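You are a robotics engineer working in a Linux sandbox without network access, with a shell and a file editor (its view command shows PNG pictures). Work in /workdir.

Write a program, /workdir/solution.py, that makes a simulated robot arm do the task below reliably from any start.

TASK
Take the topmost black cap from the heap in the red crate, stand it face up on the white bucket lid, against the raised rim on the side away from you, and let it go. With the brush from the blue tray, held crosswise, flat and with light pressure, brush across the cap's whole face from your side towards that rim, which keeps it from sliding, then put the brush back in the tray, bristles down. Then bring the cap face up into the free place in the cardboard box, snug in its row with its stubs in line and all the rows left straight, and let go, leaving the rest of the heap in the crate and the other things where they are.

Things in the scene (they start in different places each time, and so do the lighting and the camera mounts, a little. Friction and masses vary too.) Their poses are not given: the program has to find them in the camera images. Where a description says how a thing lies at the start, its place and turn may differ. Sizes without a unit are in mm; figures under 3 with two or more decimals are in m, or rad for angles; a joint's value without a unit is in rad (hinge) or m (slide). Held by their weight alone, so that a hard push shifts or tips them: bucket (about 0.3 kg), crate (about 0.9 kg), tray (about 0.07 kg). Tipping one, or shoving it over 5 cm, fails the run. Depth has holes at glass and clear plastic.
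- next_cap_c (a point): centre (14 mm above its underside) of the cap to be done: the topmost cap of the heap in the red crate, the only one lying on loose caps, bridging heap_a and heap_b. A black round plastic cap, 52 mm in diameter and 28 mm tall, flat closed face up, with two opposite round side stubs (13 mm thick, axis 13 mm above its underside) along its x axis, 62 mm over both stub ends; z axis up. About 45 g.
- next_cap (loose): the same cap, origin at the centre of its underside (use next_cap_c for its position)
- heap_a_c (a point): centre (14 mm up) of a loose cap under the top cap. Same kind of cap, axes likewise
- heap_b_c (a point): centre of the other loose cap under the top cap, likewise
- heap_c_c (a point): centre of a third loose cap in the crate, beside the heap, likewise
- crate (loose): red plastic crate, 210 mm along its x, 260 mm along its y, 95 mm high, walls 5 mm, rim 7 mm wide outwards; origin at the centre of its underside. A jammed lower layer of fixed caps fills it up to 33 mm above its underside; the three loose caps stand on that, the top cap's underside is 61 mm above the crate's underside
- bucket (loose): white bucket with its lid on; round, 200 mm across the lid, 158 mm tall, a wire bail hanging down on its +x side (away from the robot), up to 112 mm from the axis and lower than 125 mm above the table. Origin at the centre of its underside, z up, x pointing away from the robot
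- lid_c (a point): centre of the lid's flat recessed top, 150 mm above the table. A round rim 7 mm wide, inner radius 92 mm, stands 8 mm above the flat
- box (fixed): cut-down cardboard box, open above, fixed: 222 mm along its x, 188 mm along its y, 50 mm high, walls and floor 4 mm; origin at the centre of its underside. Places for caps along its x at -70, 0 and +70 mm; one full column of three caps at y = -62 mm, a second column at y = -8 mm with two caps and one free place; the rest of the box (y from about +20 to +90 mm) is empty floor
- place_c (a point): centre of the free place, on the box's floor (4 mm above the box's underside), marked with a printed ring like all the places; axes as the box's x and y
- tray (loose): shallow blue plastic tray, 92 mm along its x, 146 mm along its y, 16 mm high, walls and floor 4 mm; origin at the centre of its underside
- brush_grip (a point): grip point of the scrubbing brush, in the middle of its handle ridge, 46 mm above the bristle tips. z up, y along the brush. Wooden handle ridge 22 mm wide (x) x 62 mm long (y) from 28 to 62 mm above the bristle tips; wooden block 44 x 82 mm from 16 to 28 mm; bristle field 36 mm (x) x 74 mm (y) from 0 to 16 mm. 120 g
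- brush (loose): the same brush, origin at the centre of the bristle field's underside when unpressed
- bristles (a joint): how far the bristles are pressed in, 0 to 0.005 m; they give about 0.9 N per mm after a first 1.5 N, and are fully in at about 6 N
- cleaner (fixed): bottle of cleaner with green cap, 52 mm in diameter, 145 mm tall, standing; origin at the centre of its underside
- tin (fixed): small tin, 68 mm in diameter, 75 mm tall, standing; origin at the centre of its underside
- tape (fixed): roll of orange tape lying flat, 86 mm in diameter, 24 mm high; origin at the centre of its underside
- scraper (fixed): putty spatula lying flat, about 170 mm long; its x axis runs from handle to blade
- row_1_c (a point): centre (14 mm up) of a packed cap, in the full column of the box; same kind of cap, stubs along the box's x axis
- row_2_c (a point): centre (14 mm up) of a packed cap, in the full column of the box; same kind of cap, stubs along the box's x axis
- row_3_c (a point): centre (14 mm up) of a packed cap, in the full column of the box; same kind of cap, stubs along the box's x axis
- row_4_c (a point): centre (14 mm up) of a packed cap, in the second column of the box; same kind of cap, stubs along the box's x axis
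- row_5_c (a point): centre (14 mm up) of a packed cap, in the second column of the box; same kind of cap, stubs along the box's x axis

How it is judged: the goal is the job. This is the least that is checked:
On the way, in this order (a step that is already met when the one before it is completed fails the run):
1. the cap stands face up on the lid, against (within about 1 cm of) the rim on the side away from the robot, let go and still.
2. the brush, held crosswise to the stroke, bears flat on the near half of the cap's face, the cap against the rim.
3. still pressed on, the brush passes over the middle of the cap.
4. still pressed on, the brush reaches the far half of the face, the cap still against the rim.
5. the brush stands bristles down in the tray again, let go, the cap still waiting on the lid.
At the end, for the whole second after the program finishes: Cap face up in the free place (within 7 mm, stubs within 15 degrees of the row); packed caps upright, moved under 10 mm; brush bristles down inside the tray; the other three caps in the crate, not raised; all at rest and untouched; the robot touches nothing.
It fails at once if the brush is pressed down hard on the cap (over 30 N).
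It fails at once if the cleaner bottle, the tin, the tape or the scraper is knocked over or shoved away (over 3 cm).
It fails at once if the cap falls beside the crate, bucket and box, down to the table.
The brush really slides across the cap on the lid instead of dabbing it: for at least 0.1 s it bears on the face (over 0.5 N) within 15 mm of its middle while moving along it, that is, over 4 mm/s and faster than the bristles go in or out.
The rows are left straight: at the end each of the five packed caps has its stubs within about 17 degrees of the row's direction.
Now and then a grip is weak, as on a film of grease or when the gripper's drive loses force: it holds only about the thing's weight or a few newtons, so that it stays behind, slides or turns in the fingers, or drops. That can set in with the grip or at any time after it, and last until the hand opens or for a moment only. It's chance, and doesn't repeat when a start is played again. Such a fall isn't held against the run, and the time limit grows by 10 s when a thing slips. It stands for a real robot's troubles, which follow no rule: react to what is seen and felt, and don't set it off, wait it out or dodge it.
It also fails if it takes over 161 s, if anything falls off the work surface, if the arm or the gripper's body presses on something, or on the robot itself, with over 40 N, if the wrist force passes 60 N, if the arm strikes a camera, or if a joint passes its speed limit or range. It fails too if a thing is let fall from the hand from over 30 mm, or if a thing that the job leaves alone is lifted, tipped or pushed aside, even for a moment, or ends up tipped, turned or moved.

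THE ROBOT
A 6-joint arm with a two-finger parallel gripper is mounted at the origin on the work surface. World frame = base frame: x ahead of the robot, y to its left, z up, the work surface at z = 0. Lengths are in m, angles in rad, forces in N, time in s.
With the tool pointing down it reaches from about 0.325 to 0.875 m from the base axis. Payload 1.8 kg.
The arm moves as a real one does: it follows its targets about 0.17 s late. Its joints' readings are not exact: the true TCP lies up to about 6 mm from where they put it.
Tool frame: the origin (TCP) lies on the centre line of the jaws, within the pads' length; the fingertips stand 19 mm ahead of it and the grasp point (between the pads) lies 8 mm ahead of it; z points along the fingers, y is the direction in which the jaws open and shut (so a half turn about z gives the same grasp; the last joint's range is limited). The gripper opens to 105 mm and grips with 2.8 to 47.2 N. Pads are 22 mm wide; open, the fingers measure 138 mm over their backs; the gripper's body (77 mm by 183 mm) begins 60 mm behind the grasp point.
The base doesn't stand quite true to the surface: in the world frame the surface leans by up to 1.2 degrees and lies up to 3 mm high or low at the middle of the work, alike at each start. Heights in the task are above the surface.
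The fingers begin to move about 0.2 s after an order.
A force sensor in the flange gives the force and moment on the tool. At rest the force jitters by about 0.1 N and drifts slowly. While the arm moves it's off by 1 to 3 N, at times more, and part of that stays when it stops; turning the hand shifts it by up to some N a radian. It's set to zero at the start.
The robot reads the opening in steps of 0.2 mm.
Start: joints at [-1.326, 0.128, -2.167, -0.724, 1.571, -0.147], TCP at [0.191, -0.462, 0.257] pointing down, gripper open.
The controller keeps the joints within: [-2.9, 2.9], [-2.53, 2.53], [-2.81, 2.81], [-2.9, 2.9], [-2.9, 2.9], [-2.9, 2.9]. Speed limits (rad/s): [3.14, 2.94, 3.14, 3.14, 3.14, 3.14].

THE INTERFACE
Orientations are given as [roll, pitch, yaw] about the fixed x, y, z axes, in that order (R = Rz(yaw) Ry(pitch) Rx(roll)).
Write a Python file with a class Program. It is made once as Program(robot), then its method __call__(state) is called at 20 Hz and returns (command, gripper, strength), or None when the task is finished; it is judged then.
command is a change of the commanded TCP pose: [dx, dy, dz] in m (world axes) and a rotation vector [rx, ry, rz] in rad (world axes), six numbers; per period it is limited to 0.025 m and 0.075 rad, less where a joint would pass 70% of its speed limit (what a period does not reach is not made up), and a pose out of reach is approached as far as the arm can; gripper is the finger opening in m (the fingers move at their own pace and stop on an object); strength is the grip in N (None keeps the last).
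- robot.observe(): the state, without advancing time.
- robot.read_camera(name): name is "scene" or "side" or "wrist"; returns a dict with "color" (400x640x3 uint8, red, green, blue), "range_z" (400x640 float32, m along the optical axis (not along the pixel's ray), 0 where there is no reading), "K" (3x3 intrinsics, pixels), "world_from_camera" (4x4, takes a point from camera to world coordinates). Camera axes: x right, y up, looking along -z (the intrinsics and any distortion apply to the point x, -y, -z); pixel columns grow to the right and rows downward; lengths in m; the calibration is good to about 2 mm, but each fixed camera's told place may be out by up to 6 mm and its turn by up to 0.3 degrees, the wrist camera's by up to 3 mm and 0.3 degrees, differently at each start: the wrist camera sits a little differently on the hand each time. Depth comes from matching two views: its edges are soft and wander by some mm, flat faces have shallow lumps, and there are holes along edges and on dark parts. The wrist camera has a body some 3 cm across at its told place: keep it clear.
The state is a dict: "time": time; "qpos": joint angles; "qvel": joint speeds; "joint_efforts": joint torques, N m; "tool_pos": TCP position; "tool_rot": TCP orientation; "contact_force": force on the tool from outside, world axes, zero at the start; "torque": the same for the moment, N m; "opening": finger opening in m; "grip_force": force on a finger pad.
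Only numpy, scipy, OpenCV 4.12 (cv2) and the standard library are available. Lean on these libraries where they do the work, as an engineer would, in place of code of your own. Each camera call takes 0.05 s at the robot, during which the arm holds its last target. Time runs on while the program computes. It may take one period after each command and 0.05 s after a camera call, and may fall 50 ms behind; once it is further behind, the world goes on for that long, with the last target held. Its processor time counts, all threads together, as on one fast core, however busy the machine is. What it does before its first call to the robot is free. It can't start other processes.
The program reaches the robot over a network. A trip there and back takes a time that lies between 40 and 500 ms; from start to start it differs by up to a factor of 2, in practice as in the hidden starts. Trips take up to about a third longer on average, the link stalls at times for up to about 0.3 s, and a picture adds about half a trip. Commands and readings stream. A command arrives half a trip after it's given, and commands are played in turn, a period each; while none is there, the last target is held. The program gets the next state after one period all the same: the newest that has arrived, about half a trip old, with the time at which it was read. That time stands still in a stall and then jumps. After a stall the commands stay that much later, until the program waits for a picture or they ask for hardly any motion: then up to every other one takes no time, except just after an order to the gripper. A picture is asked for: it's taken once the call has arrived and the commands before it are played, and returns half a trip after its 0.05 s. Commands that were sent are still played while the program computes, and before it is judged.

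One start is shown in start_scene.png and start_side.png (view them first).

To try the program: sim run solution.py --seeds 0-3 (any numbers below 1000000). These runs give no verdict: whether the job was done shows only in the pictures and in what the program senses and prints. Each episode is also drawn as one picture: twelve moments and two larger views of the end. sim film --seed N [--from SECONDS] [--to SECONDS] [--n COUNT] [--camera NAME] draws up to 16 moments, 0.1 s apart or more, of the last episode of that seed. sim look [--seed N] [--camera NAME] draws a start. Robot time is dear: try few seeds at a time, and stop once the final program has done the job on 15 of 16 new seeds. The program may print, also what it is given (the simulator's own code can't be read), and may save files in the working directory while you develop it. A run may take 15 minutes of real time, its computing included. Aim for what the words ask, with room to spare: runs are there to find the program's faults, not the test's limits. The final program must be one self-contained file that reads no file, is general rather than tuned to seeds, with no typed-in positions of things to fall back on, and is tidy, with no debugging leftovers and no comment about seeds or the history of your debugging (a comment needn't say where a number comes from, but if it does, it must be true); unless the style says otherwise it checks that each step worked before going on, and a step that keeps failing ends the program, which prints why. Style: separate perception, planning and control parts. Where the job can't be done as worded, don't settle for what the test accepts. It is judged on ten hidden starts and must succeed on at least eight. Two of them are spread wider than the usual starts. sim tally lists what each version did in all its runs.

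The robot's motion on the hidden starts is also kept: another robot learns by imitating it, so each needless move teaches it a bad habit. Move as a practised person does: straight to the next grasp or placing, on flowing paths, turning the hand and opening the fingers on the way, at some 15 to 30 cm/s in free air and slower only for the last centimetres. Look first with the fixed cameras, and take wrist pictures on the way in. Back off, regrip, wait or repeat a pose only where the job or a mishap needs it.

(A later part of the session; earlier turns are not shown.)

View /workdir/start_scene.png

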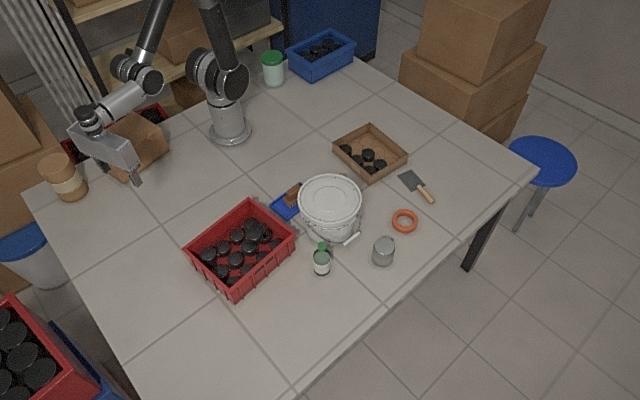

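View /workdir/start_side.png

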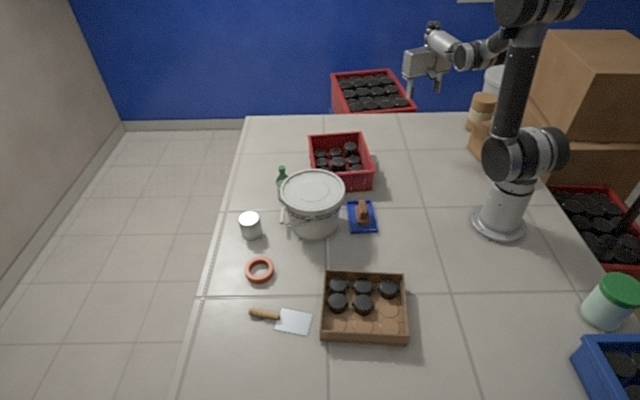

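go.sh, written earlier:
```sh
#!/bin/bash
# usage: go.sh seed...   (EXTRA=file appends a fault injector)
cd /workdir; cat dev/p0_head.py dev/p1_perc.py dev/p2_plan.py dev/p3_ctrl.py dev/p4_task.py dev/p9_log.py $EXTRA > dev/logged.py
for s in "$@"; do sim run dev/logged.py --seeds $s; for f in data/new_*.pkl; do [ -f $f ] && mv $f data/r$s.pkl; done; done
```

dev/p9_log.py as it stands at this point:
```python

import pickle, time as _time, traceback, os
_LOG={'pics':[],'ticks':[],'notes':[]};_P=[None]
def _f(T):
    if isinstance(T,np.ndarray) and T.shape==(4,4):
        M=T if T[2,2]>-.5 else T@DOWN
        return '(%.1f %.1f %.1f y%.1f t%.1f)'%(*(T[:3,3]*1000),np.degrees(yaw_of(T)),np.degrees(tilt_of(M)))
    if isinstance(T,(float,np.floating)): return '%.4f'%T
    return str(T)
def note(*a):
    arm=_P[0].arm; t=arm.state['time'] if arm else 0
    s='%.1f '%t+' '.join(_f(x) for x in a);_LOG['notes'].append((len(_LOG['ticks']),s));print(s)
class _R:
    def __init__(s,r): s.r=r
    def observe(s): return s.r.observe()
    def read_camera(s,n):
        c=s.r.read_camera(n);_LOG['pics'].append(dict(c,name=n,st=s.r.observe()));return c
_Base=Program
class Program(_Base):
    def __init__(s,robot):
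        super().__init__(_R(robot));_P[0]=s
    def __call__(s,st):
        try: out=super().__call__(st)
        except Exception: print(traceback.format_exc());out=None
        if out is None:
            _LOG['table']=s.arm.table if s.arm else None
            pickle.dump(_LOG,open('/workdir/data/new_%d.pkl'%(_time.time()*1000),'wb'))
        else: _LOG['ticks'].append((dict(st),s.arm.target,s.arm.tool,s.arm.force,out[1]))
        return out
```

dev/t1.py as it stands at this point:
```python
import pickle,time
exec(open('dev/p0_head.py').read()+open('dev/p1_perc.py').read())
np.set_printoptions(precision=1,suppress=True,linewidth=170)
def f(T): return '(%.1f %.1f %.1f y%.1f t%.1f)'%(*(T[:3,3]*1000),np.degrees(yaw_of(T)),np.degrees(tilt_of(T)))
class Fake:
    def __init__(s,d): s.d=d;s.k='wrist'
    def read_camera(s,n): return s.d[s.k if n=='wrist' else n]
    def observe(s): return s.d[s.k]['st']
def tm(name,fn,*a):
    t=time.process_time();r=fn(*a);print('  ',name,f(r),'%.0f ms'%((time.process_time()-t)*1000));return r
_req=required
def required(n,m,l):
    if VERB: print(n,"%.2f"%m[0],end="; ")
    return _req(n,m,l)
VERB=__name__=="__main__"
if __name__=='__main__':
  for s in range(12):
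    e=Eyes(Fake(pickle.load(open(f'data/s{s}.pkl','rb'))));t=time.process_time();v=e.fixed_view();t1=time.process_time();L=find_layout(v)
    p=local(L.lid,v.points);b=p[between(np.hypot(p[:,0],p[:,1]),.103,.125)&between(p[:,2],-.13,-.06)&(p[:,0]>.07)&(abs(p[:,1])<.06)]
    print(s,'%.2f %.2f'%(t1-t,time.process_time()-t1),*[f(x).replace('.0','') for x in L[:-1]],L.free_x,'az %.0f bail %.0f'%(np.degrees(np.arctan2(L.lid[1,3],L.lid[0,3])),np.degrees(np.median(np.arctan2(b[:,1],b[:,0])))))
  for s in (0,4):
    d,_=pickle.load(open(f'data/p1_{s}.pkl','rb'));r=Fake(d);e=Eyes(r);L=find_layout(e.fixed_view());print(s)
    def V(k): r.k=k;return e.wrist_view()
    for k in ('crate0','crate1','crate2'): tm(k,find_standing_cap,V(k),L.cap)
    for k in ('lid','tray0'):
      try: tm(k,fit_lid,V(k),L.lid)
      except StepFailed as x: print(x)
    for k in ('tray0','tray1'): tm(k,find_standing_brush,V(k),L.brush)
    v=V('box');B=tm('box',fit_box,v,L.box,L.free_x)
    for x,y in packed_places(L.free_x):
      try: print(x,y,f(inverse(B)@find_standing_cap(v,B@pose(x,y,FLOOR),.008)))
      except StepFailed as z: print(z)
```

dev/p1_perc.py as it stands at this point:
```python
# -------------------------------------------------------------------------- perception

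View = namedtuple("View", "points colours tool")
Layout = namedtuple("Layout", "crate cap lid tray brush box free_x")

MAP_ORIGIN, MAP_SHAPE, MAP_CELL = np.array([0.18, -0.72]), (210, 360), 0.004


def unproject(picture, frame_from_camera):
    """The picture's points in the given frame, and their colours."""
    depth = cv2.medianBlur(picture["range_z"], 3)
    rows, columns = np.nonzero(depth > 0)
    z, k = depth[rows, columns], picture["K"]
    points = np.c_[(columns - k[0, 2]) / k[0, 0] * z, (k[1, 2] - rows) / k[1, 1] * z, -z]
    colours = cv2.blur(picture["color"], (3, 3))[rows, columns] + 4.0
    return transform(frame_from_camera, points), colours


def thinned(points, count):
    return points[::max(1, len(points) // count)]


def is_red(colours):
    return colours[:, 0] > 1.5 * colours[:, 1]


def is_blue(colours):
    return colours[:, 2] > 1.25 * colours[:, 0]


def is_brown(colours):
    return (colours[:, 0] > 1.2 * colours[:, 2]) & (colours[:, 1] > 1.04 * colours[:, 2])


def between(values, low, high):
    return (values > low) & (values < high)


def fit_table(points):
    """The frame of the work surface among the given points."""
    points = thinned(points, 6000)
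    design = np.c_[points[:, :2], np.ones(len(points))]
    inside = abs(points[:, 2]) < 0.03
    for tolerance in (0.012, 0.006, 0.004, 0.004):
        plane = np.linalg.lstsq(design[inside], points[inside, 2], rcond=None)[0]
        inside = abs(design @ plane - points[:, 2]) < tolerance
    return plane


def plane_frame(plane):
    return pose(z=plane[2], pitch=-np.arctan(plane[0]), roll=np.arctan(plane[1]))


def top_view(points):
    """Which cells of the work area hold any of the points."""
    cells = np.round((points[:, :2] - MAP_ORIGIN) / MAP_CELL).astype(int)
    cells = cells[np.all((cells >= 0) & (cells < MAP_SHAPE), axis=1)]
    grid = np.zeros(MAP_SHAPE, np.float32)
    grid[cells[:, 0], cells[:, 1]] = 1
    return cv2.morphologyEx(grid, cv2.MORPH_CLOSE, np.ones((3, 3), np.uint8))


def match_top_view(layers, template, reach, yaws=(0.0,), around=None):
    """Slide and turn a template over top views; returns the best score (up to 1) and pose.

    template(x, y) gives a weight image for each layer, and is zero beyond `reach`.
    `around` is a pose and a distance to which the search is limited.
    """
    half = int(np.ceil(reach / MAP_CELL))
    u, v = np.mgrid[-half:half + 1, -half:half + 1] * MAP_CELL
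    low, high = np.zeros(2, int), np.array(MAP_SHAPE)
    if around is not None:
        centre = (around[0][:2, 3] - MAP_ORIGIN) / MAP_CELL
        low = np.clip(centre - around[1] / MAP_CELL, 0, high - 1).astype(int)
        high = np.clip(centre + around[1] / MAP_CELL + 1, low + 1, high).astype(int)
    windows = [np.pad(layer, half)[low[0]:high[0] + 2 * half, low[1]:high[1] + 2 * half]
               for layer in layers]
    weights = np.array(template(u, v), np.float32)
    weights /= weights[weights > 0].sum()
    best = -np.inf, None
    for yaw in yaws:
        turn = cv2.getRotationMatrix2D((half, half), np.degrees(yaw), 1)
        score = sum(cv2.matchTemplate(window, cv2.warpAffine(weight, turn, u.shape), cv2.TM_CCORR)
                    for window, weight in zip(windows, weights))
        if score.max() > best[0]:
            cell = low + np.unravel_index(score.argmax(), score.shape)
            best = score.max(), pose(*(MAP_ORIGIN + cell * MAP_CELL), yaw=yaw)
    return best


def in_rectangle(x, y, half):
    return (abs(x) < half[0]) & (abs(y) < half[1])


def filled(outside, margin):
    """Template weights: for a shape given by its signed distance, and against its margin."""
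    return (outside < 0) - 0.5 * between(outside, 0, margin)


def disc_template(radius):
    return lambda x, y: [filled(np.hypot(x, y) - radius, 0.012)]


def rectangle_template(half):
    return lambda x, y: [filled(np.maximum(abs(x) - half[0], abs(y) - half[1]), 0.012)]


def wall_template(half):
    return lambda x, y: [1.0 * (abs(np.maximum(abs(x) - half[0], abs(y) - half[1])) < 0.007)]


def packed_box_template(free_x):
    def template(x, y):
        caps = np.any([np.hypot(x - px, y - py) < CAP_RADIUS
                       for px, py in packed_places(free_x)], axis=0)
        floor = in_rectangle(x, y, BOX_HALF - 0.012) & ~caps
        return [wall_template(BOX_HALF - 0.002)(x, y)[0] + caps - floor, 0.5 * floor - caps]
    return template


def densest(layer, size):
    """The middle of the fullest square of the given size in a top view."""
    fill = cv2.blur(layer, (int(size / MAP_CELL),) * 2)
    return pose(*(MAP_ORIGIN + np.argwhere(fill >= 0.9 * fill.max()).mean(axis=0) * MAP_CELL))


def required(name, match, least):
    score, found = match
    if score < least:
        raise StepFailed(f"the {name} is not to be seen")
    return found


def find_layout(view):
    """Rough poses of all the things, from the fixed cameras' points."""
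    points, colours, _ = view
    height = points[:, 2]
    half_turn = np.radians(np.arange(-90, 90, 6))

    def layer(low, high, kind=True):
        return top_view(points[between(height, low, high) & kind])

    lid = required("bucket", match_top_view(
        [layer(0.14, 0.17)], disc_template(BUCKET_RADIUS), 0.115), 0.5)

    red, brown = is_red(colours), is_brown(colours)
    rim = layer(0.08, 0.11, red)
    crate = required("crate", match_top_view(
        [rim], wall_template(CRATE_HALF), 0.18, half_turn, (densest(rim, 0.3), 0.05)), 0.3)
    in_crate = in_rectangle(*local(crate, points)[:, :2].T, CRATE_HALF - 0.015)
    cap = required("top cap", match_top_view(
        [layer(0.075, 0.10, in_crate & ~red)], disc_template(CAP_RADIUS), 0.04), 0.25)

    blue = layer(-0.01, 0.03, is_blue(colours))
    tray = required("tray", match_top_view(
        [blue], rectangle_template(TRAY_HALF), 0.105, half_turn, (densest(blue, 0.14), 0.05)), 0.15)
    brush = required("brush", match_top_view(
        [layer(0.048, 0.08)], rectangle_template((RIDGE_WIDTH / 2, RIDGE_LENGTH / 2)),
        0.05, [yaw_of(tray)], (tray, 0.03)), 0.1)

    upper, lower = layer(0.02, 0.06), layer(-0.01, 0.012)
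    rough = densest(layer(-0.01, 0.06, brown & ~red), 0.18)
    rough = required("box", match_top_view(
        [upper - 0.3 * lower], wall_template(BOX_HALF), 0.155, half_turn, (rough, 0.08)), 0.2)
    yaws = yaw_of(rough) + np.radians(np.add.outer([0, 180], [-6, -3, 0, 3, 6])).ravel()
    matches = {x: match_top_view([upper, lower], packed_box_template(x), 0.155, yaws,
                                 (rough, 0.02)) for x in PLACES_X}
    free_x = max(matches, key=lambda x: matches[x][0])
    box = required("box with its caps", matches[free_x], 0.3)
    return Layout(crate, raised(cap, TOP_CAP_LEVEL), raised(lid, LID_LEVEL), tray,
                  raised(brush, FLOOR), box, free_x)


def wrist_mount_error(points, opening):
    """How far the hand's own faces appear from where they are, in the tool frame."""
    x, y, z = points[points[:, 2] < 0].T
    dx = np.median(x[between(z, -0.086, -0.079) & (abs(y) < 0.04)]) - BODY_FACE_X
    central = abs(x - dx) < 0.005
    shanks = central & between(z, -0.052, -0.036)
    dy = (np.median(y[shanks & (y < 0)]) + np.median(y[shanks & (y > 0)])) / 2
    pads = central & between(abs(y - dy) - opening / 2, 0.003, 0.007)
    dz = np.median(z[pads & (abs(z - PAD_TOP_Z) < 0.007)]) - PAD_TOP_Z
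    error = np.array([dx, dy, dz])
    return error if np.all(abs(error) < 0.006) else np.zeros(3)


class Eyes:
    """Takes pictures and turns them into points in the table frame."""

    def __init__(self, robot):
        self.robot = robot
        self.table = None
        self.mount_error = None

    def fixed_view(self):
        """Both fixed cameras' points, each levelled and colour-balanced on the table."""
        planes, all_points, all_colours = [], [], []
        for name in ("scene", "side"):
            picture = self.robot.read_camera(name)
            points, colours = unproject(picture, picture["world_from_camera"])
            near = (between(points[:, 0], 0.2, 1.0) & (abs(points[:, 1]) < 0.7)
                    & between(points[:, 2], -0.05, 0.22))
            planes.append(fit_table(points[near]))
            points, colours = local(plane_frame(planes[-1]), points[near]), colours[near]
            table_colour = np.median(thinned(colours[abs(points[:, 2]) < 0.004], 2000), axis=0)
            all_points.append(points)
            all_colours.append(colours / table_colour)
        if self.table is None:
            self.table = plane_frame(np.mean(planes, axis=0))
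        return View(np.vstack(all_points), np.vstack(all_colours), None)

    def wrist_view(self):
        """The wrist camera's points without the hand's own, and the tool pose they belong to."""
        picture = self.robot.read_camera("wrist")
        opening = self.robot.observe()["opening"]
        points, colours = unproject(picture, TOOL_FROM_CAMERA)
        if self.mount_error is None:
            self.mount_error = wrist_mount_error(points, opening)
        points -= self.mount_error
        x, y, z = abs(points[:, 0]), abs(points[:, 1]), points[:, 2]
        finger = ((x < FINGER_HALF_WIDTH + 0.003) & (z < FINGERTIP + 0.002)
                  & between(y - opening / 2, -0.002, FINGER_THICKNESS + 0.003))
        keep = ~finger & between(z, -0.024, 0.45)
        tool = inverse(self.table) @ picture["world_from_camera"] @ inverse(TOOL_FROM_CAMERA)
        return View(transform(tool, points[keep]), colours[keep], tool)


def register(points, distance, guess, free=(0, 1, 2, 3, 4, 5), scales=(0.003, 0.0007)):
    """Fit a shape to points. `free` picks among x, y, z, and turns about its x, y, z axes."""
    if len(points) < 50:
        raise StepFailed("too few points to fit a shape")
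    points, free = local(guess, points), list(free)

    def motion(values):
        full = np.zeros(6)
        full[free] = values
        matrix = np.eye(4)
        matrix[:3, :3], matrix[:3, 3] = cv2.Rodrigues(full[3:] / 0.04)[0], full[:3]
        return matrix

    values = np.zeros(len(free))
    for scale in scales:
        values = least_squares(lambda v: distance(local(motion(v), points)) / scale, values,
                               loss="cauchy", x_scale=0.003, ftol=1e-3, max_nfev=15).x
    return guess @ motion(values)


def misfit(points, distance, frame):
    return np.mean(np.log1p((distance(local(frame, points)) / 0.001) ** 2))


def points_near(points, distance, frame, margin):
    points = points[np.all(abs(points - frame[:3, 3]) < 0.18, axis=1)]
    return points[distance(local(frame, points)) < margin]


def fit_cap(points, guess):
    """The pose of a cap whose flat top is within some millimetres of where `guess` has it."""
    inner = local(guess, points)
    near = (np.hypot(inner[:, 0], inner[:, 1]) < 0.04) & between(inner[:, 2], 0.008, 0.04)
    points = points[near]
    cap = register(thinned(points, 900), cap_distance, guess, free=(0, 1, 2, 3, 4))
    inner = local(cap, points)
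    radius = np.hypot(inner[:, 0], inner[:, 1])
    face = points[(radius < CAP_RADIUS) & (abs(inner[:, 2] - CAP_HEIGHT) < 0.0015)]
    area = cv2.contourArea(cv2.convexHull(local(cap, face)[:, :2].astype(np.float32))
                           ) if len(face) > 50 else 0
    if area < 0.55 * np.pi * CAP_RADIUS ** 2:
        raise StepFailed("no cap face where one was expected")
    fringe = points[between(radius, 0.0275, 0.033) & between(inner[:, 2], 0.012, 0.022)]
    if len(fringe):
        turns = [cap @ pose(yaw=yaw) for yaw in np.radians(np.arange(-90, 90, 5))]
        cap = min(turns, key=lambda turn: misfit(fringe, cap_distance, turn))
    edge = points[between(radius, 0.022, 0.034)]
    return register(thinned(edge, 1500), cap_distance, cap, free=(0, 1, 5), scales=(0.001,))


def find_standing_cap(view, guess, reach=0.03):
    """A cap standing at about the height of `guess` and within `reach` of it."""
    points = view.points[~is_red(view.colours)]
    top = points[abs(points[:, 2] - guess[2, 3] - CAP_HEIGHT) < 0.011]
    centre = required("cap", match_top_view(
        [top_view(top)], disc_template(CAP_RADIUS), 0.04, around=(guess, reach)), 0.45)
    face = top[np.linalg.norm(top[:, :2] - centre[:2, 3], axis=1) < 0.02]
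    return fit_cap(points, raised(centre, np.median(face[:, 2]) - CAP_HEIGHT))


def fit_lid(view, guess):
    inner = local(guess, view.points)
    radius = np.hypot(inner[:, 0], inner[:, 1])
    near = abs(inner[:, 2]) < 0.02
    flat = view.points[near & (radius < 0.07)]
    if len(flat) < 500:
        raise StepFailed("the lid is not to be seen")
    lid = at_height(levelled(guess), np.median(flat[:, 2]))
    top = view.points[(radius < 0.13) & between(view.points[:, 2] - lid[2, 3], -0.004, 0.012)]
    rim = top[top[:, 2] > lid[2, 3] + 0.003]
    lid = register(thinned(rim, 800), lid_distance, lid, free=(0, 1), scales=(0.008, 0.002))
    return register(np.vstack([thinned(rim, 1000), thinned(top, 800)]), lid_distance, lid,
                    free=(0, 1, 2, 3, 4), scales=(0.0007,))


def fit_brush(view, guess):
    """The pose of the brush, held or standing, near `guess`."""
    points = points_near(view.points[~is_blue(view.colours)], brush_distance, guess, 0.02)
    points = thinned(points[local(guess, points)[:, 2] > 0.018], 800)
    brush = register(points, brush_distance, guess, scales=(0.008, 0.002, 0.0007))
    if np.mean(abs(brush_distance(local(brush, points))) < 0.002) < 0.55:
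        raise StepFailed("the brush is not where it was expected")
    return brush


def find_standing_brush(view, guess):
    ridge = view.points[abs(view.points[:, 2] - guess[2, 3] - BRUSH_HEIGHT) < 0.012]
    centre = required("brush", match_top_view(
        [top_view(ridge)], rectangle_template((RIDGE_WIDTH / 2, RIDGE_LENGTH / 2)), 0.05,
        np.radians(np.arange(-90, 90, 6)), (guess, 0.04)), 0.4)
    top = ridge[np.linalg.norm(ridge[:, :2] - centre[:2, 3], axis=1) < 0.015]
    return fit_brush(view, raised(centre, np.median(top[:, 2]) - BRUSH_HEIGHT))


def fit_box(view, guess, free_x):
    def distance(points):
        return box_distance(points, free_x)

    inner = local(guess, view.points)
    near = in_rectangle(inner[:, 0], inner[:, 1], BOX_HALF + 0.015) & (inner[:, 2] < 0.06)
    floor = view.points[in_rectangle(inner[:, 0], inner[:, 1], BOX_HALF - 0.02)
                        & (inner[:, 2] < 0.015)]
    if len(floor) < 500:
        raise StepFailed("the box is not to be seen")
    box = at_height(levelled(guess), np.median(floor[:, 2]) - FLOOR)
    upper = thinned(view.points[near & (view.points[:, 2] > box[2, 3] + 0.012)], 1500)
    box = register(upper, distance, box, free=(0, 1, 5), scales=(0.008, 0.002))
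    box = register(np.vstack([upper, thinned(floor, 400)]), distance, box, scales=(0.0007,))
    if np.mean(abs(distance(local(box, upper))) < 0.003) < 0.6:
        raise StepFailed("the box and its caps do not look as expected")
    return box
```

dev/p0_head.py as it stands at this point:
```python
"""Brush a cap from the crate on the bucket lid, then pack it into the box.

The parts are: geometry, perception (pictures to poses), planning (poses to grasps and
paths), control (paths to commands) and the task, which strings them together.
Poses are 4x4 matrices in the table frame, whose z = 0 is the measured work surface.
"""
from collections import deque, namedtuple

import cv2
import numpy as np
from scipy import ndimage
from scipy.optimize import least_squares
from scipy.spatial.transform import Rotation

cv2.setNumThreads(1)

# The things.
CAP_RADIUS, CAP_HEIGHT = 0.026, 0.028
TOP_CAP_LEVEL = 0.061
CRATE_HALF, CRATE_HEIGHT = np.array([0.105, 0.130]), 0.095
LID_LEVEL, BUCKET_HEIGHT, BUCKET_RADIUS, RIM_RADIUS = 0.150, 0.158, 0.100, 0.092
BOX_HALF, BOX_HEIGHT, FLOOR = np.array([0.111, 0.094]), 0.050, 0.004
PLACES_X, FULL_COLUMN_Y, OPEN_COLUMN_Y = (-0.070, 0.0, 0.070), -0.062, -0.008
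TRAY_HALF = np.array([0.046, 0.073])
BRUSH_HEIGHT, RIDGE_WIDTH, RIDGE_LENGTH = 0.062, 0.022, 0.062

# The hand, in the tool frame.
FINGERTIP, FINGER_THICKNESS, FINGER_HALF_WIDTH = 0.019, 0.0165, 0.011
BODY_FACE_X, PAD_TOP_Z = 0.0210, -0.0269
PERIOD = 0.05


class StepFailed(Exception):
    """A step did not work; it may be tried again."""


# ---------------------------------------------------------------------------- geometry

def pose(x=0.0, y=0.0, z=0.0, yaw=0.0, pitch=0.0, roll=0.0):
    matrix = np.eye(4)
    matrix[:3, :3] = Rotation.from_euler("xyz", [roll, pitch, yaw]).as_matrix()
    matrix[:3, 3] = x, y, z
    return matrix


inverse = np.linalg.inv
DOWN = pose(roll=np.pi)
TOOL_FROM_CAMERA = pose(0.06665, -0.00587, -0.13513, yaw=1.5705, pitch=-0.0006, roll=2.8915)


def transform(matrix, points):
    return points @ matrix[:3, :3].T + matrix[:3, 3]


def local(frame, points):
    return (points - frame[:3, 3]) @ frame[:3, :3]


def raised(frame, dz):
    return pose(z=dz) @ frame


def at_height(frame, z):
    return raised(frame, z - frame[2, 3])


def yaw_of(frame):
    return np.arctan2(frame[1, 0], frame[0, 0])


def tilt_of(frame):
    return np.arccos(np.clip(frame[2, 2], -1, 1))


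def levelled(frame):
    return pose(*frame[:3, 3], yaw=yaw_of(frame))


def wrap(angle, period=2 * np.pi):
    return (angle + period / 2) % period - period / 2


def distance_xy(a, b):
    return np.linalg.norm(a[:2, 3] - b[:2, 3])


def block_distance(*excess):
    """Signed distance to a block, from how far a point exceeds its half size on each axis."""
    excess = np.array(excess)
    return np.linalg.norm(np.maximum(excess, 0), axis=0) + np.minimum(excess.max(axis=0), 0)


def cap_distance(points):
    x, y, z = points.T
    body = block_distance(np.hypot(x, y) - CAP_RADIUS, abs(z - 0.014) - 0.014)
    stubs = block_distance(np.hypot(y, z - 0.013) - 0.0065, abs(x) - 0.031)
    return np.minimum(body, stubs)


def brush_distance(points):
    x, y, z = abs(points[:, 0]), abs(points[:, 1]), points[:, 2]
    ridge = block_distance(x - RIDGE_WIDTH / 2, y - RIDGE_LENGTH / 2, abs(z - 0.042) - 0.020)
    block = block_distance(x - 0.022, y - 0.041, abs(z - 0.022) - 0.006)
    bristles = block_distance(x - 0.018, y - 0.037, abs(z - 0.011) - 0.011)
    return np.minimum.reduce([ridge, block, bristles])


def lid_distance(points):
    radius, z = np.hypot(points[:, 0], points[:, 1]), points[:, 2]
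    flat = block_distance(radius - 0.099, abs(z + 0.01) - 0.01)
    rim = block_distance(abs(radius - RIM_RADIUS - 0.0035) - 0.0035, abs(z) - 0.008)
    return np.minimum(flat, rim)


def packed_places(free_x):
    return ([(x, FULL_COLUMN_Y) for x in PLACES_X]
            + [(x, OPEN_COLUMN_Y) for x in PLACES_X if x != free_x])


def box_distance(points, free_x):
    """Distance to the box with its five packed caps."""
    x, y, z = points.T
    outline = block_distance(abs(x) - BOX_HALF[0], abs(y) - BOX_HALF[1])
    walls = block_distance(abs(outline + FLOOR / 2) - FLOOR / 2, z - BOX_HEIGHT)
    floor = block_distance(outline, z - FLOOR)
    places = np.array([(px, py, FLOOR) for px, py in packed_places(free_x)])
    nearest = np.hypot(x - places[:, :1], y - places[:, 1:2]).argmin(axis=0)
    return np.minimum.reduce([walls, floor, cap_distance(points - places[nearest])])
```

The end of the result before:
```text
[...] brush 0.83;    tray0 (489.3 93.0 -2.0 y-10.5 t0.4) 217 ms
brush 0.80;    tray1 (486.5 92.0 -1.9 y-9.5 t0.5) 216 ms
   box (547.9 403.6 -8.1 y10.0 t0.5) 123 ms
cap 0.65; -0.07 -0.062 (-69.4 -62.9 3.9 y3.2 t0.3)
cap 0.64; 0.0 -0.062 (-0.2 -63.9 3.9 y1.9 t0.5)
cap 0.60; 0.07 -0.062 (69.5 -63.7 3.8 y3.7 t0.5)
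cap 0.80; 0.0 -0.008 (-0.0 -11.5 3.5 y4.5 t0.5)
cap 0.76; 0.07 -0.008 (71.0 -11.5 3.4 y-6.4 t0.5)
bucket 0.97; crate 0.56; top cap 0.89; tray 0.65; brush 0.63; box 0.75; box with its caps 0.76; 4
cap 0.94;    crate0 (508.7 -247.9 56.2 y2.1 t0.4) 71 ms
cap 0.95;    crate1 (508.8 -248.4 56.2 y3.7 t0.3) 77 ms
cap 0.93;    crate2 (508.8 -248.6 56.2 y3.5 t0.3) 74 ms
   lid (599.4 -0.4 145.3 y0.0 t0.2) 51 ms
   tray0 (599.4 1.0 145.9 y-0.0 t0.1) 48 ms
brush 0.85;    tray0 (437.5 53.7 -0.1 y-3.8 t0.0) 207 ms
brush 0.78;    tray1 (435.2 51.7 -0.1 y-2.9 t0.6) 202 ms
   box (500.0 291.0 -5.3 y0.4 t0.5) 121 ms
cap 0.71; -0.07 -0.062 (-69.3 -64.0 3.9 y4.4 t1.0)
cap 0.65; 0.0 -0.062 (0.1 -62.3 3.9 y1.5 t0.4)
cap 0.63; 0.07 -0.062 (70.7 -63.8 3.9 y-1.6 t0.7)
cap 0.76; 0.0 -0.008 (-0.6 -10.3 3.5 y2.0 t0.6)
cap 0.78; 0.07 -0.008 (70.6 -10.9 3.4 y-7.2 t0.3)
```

```bash
cd /workdir; dev/go.sh 0; cat > dev/tr.py <<'E'
import pickle,sys,numpy as np
np.set_printoptions(precision=1,suppress=True,linewidth=170,floatmode='fixed',sign=' ')
L=pickle.load(open(f'data/r{sys.argv[1]}.pkl','rb'));a,b=float(sys.argv[2]),float(sys.argv[3]);k=int(sys.argv[4]) if len(sys.argv)>4 else 2
for i,(st,tg,tool,F,op) in enumerate(L['ticks']):
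    if a<=st['time']<=b:
        for j,s in L['notes']:
            if j==i: print('   #',s[:60])
        if i%k==0: print('%.2f'%st['time'],tg[:3,3]*1000,tool[:3,3]*1000,'F',F,'M',st['torque']*100,'op %.1f/%.0f g %.1f'%(st['opening']*1000,op*1000,st['grip_force']))
E
```

```text
seed 0: ran (5.57 s, 0.5 s of it while the program computed)
  peaks (forces smoothed over 0.04 s; joint_speed as a share of its limit): {'wrist_N': 0.86, 'joint_speed': 0.17}
  printed:
    Stopped: there is no room for the hand.
seed 0 drawn, picture: /workdir/pics/film_15_0.png
1 run
```

```bash
cd /workdir; cat > dev/lib.py <<'E'
import pickle,time
exec(''.join(open('/workdir/dev/'+n+'.py').read() for n in ('p0_head','p1_perc','p2_plan')))
np.set_printoptions(precision=1,suppress=True,linewidth=170)
def f(T): return '(%.1f %.1f %.1f y%.1f t%.1f)'%(*(T[:3,3]*1000),np.degrees(yaw_of(T)),np.degrees(tilt_of(T)))
class Replay:
    def __init__(s,seed):
        s.L=pickle.load(open(f'/workdir/data/r{seed}.pkl','rb'));s.i=-1;s.eyes=Eyes(s);s.layout=find_layout(s.eyes.fixed_view());s.n=len(s.L['pics'])
        s.view(2)
    def read_camera(s,n): s.i+=1;return s.L['pics'][s.i]
    def observe(s): return s.L['pics'][s.i]['st']
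    def view(s,i): s.i=i-1;return s.eyes.wrist_view()
def sheet(seed,out='/workdir/pics/a.png',sel=None):
    L=pickle.load(open(f'/workdir/data/r{seed}.pkl','rb'));ims=[(255*(p['color'][...,::-1]/255)**.75).astype(np.uint8) for p in L['pics'][2:]]
    if sel: ims=[ims[i-2] for i in sel]
    while len(ims)%3: ims.append(ims[0]*0)
    cv2.imwrite(out,np.vstack([np.hstack(ims[i:i+3]) for i in range(0,len(ims),3)]))
E
python3 - <<'E'
exec(open('dev/lib.py').read())
r=Replay(0);v=r.view(2);cap=find_standing_cap(v,r.layout.cap);print(f(cap),f(inverse(r.layout.crate)@cap))
i=local(cap,v.points);k=between(np.hypot(i[:,0],i[:,1]),.035,.056)&(i[:,2]>.011);print(k.sum());print(i[k][::10]*1000)
import cProfile;r.i=-1;fv=r.eyes.fixed_view();cProfile.run('find_layout(fv)',sort='tottime')
E
```

```text
(582.4 -276.5 55.0 y19.3 t0.7) (26.4 59.5 55.0 y19.3 t0.7)
86
[[ 43.8  21.6  17.5]
 [-55.5  -7.4  89.7]
 [ 39.1  -0.2 119.8]
 [ 37.6  -1.4 126.5]
 [ 21.5  31.4  68.1]
 [ 48.9  13.4 116.6]
 [ 24.6  41.5  73.6]
 [ 25.8  37.2 107.2]
 [-35.8  22.9 125.7]]
         2871 function calls in 0.857 seconds

   Ordered by: internal time

   ncalls  tottime  percall  cumtime  percall filename:lineno(function)
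      153    0.742    0.005    0.742    0.005 {matchTemplate}
      153    0.017    0.000    0.017    0.000 {warpAffine}
        8    0.013    0.002    0.022    0.003 <string>:184(top_view)
       12    0.010    0.001    0.010    0.001 <string>:165(between)
        8    0.009    0.001    0.041    0.005 <string>:270(layer)
        9    0.009    0.001    0.805    0.089 <string>:193(match_top_view)
      177    0.009    0.000    0.009    0.000 {method 'reduce' of 'numpy.ufunc' objects}
      123    0.008    0.000    0.770    0.006 {built-in method builtins.sum}
      123    0.007    0.000    0.007    0.000 {getRotationMatrix2D}
       34    0.004    0.000    0.005    0.000 <string>:39(pose)
        1    0.003    0.003    0.003    0.003 <string>:55(local)
      276    0.003    0.000    0.762    0.003 <string>:213(<genexpr>)
        8    0.002    0.000    0.002    0.000 {morphologyEx}
        3    0.002    0.001    0.003    0.001 <string>:243(template)
       12    0.001    0.000    0.001    0.000 _arraypad_impl.py:85(_pad_simple)
        1    0.001    0.001    0.001    0.001 <string>:157(is_blue)
        1    0.001    0.001    0.001    0.001 <string>:161(is_brown)
       27    0.001    0.000    0.001    0.000 {built-in method builtins.abs}
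        1    0.001    0.001    0.857    0.857 <string>:264(find_layout)
        1    0.001    0.001    0.001    0.001 <string>:153(is_red)
      154    0.001    0.000    0.006    0.000 {method 'max' of 'numpy.ndarray' objects}
        3    0.001    0.000    0.001    0.000 {blur}
        9    0.001    0.000    0.001    0.000 _index_tricks_impl.py:147(__getitem__)
        3    0.001    0.000    0.001    0.000 {method 'nonzero' of 'numpy.ndarray' objects}
       34    0.001    0.000    0.001    0.000 _twodim_base_impl.py:176(eye)
       24    0.001    0.000    0.001    0.000 _arraypad_impl.py:128(_set_pad_area)
       20    0.001    0.000    0.001    0.000 {method 'round' of 'numpy.ndarray' objects}
       22    0.001    0.000    0.001    0.000 {method 'astype' of 'numpy.ndarray' objects}
       51    0.001    0.000    0.001    0.000 {built-in method numpy.zeros}
       12    0.000    0.000    0.003    0.000 _arraypad_impl.py:544(pad)
        4    0.000    0.000    0.001    0.000 <string>:221(in_rectangle)
      154    0.000    0.000    0.005    0.000 _methods.py:41(_amax)
       24    0.000    0.000    0.001    0.000 _arraypad_impl.py:469(_as_pairs)
        9    0.000    0.000    0.001    0.000 numeric.py:1779(indices)
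        3    0.000    0.000    0.003    0.001 <string>:251(densest)
        5    0.000    0.000    0.000    0.000 <string>:239(<lambda>)
       68    0.000    0.000    0.000    0.000 {method 'match' of 're.Pattern' objects}
       68    0.000    0.000    0.000    0.000 __init__.py:330(_compile)
       40    0.000    0.000    0.002    0.000 fromnumeric.py:51(_wrapfunc)
       28    0.000    0.000    0.000    0.000 {method 'argmax' of 'numpy.ndarray' objects}
       11    0.000    0.000    0.004    0.000 fromnumeric.py:89(_wrapreduction_any_all)
      110    0.000    0.000    0.000    0.000 {built-in method builtins.isinstance}
       42    0.000    0.000    0.000    0.000 {built-in method numpy.array}
        1    0.000    0.000    0.857    0.857 {built-in method builtins.exec}
       14    0.000    0.000    0.000    0.000 _methods.py:98(_clip)
       68    0.000    0.000    0.001    0.000 __init__.py:164(match)
        8    0.000    0.000    0.000    0.000 numeric.py:171(ones)
       29    0.000    0.000    0.000    0.000 {built-in method numpy.empty}
       48    0.000    0.000    0.000    0.000 _arraypad_impl.py:32(_slice_at_axis)
       46    0.000    0.000    0.000    0.000 {built-in method builtins.getattr}
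        4    0.000    0.000    0.000    0.000 <string>:225(filled)
       20    0.000    0.000    0.001    0.000 fromnumeric.py:3618(round)
       19    0.000    0.000    0.000    0.000 {built-in method numpy.arange}
        3    0.000    0.000    0.000    0.000 _methods.py:117(_mean)
       14    0.000    0.000    0.000    0.000 fromnumeric.py:2241(clip)
        2    0.000    0.000    0.000    0.000 <string>:231(<lambda>)
       24    0.000    0.000    0.000    0.000 _arraypad_impl.py:57(_view_roi)
       12    0.000    0.000    0.000    0.000 {method 'astype' of 'numpy.generic' objects}
        8    0.000    0.000    0.004    0.000 fromnumeric.py:2589(all)
       18    0.000    0.000    0.000    0.000 {method 'reshape' of 'numpy.ndarray' objects}
        2    0.000    0.000    0.000    0.000 <string>:67(yaw_of)
        3    0.000    0.000    0.000    0.000 fromnumeric.py:41(_wrapit)
       36    0.000    0.000    0.000    0.000 _arraypad_impl.py:108(<genexpr>)
        2    0.000    0.000    0.000    0.000 <string>:235(<lambda>)
       68    0.000    0.000    0.000    0.000 {built-in method _operator.index}
        3    0.000    0.000    0.000    0.000 _methods.py:75(_count_reduce_items)
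       12    0.000    0.000    0.000    0.000 {method 'ravel' of 'numpy.generic' objects}
        3    0.000    0.000    0.001    0.000 numeric.py:625(argwhere)
        3    0.000    0.000    0.000    0.000 {method 'as_arrays' of 'numpy._core._multiarray_umath._array_converter' objects}
        3    0.000    0.000    0.000    0.000 <string>:59(raised)
       36    0.000    0.000    0.000    0.000 _arraypad_impl.py:119(<genexpr>)
        9    0.000    0.000    0.000    0.000 {method 'sum' of 'numpy.ndarray' objects}
       14    0.000    0.000    0.000    0.000 {method 'clip' of 'numpy.ndarray' objects}
        1    0.000    0.000    0.000    0.000 {method 'outer' of 'numpy.ufunc' objects}
        1    0.000    0.000    0.000    0.000 {method 'disable' of '_lsprof.Profiler' objects}
       24    0.000    0.000    0.000    0.000 {built-in method numpy.asarray}
        1    0.000    0.000    0.857    0.857 <string>:1(<module>)
        3    0.000    0.000    0.000    0.000 fromnumeric.py:2477(any)
       28    0.000    0.000    0.000    0.000 multiarray.py:1061(unravel_index)
       18    0.000    0.000    0.000    0.000 {built-in method math.ceil}
       11    0.000    0.000    0.000    0.000 {method 'items' of 'dict' objects}
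        5    0.000    0.000    0.000    0.000 <string>:238(wall_template)
       18    0.000    0.000    0.000    0.000 {method 'append' of 'list' objects}
        3    0.000    0.000    0.000    0.000 <string>:115(packed_places)
        7    0.000    0.000    0.000    0.000 <string>:257(required)
       18    0.000    0.000    0.000    0.000 {built-in method builtins.len}
       12    0.000    0.000    0.000    0.000 {method 'get' of 'dict' objects}
        3    0.000    0.000    0.000    0.000 {method 'mean' of 'numpy.ndarray' objects}
       13    0.000    0.000    0.000    0.000 {method 'ravel' of 'numpy.ndarray' objects}
       20    0.000    0.000    0.000    0.000 fromnumeric.py:3614(_round_dispatcher)
        3    0.000    0.000    0.000    0.000 <string>:242(packed_box_template)
        9    0.000    0.000    0.000    0.000 _methods.py:49(_sum)
        1    0.000    0.000    0.000    0.000 {built-in method builtins.max}
        8    0.000    0.000    0.000    0.000 fromnumeric.py:2584(_all_dispatcher)
       12    0.000    0.000    0.000    0.000 {built-in method builtins.callable}
       14    0.000    0.000    0.000    0.000 fromnumeric.py:2236(_clip_dispatcher)
        2    0.000    0.000    0.000    0.000 <string>:234(rectangle_template)
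        3    0.000    0.000    0.001    0.000 fromnumeric.py:2018(nonzero)
        1    0.000    0.000    0.000    0.000 <string>:1(<lambda>)
        2    0.000    0.000    0.000    0.000 <string>:230(disc_template)
        3    0.000    0.000    0.000    0.000 fromnumeric.py:629(transpose)
        3    0.000    0.000    0.000    0.000 {method 'transpose' of 'numpy.ndarray' objects}
        8    0.000    0.000    0.000    0.000 multiarray.py:1106(copyto)
        3    0.000    0.000    0.000    0.000 fromnumeric.py:3523(ndim)
        3    0.000    0.000    0.000    0.000 {built-in method builtins.issubclass}
        3    0.000    0.000    0.000    0.000 {method 'wrap' of 'numpy._core._multiarray_umath._array_converter' objects}
       12    0.000    0.000    0.000    0.000 _arraypad_impl.py:536(_pad_dispatcher)
        3    0.000    0.000    0.000    0.000 fromnumeric.py:2472(_any_dispatcher)
        3    0.000    0.000    0.000    0.000 fromnumeric.py:3519(_ndim_dispatcher)
        3    0.000    0.000    0.000    0.000 {built-in method numpy.lib.array_utils.normalize_axis_index}
        9    0.000    0.000    0.000    0.000 multiarray.py:698(result_type)
        3    0.000    0.000    0.000    0.000 {built-in method numpy.asanyarray}
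        1    0.000    0.000    0.000    0.000 {built-in method __new__ of type object at 0x7fbf5c3d9c40}
        3    0.000    0.000    0.000    0.000 <string>:298(<lambda>)
        3    0.000    0.000    0.000    0.000 fromnumeric.py:625(_transpose_dispatcher)
        3    0.000    0.000    0.000    0.000 numeric.py:621(_argwhere_dispatcher)
        3    0.000    0.000    0.000    0.000 fromnumeric.py:2014(_nonzero_dispatcher)
```

```bash
cd /workdir; python3 - <<'E'
s=open('dev/p1_perc.py').read()
s=s.replace('''    """The picture's points in the given frame, and their colours."""''','''    """The picture's points in the given frame and their colours, without those at depth jumps."""''')
s=s.replace("np.nonzero(depth > 0)","np.nonzero(jump < 0.1 * depth)")
s=s.replace('''["range_z"], 3)
''','''["range_z"], 3)
    jump = cv2.morphologyEx(depth, cv2.MORPH_GRADIENT, np.ones((3, 3), np.uint8))
''')
s=s.replace("sum(cv2.matchTemplate(window, cv2.warpAffine(weight, turn, u.shape), cv2.TM_CCORR)","sum(correlate(window, cv2.warpAffine(weight, turn, u.shape), \"valid\", \"fft\")")
open('dev/p1_perc.py','w').write(s)
s=open('dev/p0_head.py').read()
s=s.replace("from scipy import ndimage\n","").replace("from scipy.spatial","from scipy.signal import correlate\nfrom scipy.spatial")
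open('dev/p0_head.py','w').write(s)
E
OMP_NUM_THREADS=1 OPENBLAS_NUM_THREADS=1 python3 dev/t1.py | head -12 | cut -c 90-; dev/go.sh 0
```

```text
 0.79; 0 0.30 0.41 (556 -336 0 y0 t0) (576 -280 61 y0 t0) (712 64 150 y0 t0) (488 80 0 y-6 t0) (484 88 4 y-6 t0) (548 400 0 y9 t0) -0.07 az 5 bail 6
 0.78; 1 0.16 0.25 (480 -264 0 y6 t0) (480 -212 61 y0 t0) (696 -48 150 y0 t0) (416 104 0 y-6 t0) (420 124 4 y-6 t0) (472 360 0 y0 t0) 0.07 az -4 bail 1
 0.77; 2 0.09 0.20 (492 -388 0 y-6 t0) (480 -332 61 y0 t0) (532 92 150 y0 t0) (548 -112 0 y0 t0) (548 -112 4 y0 t0) (556 400 0 y0 t0) 0.0 az 10 bail -1
 0.78; 3 0.09 0.18 (536 -308 0 y0 t0) (520 -256 61 y0 t0) (648 24 150 y0 t0) (448 -48 0 y0 t0) (444 -48 4 y0 t0) (516 280 0 y0 t0) 0.07 az 2 bail -1
 0.76; 4 0.09 0.26 (528 -312 0 y6 t0) (508 -252 61 y0 t0) (600 -4 150 y0 t0) (440 56 0 y0 t0) (440 48 4 y0 t0) (500 288 0 y0 t0) -0.07 az -0 bail 2
 0.82; 5 0.11 0.21 (504 -248 0 y0 t0) (484 -196 61 y0 t0) (584 140 150 y0 t0) (436 4 0 y0 t0) (436 12 4 y0 t0) (488 404 0 y-3 t0) -0.07 az 13 bail -1
 0.78; 6 0.10 0.19 (616 -252 0 y6 t0) (600 -208 61 y0 t0) (704 68 150 y0 t0) (532 8 0 y-6 t0) (532 -12 4 y-6 t0) (392 272 0 y-6 t0) -0.07 az 6 bail 5
 0.75; 7 0.10 0.20 (424 -252 0 y-12 t0) (460 -200 61 y0 t0) (680 -84 150 y0 t0) (424 8 0 y-6 t0) (432 0 4 y-6 t0) (472 236 0 y0 t0) -0.07 az -7 bail -2
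 0.72; 8 0.10 0.22 (544 -224 0 y0 t0) (536 -176 61 y0 t0) (684 44 150 y0 t0) (452 44 0 y6 t0) (452 52 4 y6 t0) (456 248 0 y-0 t0) -0.07 az 4 bail 1
 0.78; 9 0.09 0.19 (532 -256 0 y6 t0) (568 -208 61 y0 t0) (688 -12 150 y0 t0) (504 16 0 y-6 t0) (504 0 4 y-6 t0) (424 424 0 y6 t0) 0.0 az -1 bail 2
 0.78; 10 0.08 0.19 (448 -396 0 y6 t0) (488 -348 61 y0 t0) (592 -104 150 y0 t0) (416 124 0 y6 t0) (416 132 4 y6 t0) (596 396 0 y-3 t0) 0.0 az -10 bail -5
 0.73; 11 0.10 0.23 (476 -400 0 y-6 t0) (468 -340 61 y0 t0) (676 104 150 y0 t0) (448 56 0 y0 t0) (444 44 4 y0 t0) (552 376 0 y-3 t0) -0.07 az 9 bail 4
seed 0: ran (42.93 s, 0.75 s of it while the program computed)
  peaks (forces smoothed over 0.04 s; joint_speed as a share of its limit): {'wrist_N': 6.48, 'joint_speed': 0.42}
  printed:
    3.1 cap (582.1 -276.6 55.1 y19.0 t0.5) tool (581.9 -276.8 87.1 y19.0 t0.5)
    9.3 grasp (-0.0 0.0 -32.0 y-0.0 t0.0)
    9.3 lid (713.3 64.7 143.2 y-0.0 t0.3) grasp (-3.0 0.3 -33.9 y0.4 t0.7)
    10.9 set
    13.6 brush (489.6 92.9 -2.1 y-10.2 t0.3) tool (489.5 92.7 51.8 y-100.2 t0.3) 0.0335
    18.1 grasp (0.0 -0.0 -54.0 y90.0 t0.0)
    18.1 planned cap (778.8 64.7 143.4 y90.0 t0.3)
    18.1 cap (779.1 64.6 143.1 y-91.8 t0.5) grasp (1.0 -0.0 -55.3 y90.0 t0.8)
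    20.0 pressed
    21.2 stroke
    23.1 lift
    25.3 grasp (1.1 -0.5 -55.3 y90.1 t0.6)
    26.9 set
    30.0 lid (713.9 65.0 143.2 y-0.0 t0.3)
    30.0 cap (779.4 64.5 142.7 y-92.1 t0.6) tool (779.1 64.4 174.7 y-92.1 t0.6)
    35.2 grasp (-0.0 0.0 -32.0 y0.0 t0.0)
    35.2 box (548.3 403.7 -8.4 y10.0 t0.5) grasp (-0.6 -0.0 -33.3 y2.1 t0.6)
    36.9 set
    39.9 pushed
    40.7 box (548.2 403.4 -8.8 y9.9 t0.6) cap (-68.4 -10.2 3.2 y2.5 t0.3)
seed 0 drawn, picture: /workdir/pics/film_16_0.png
1 run
```

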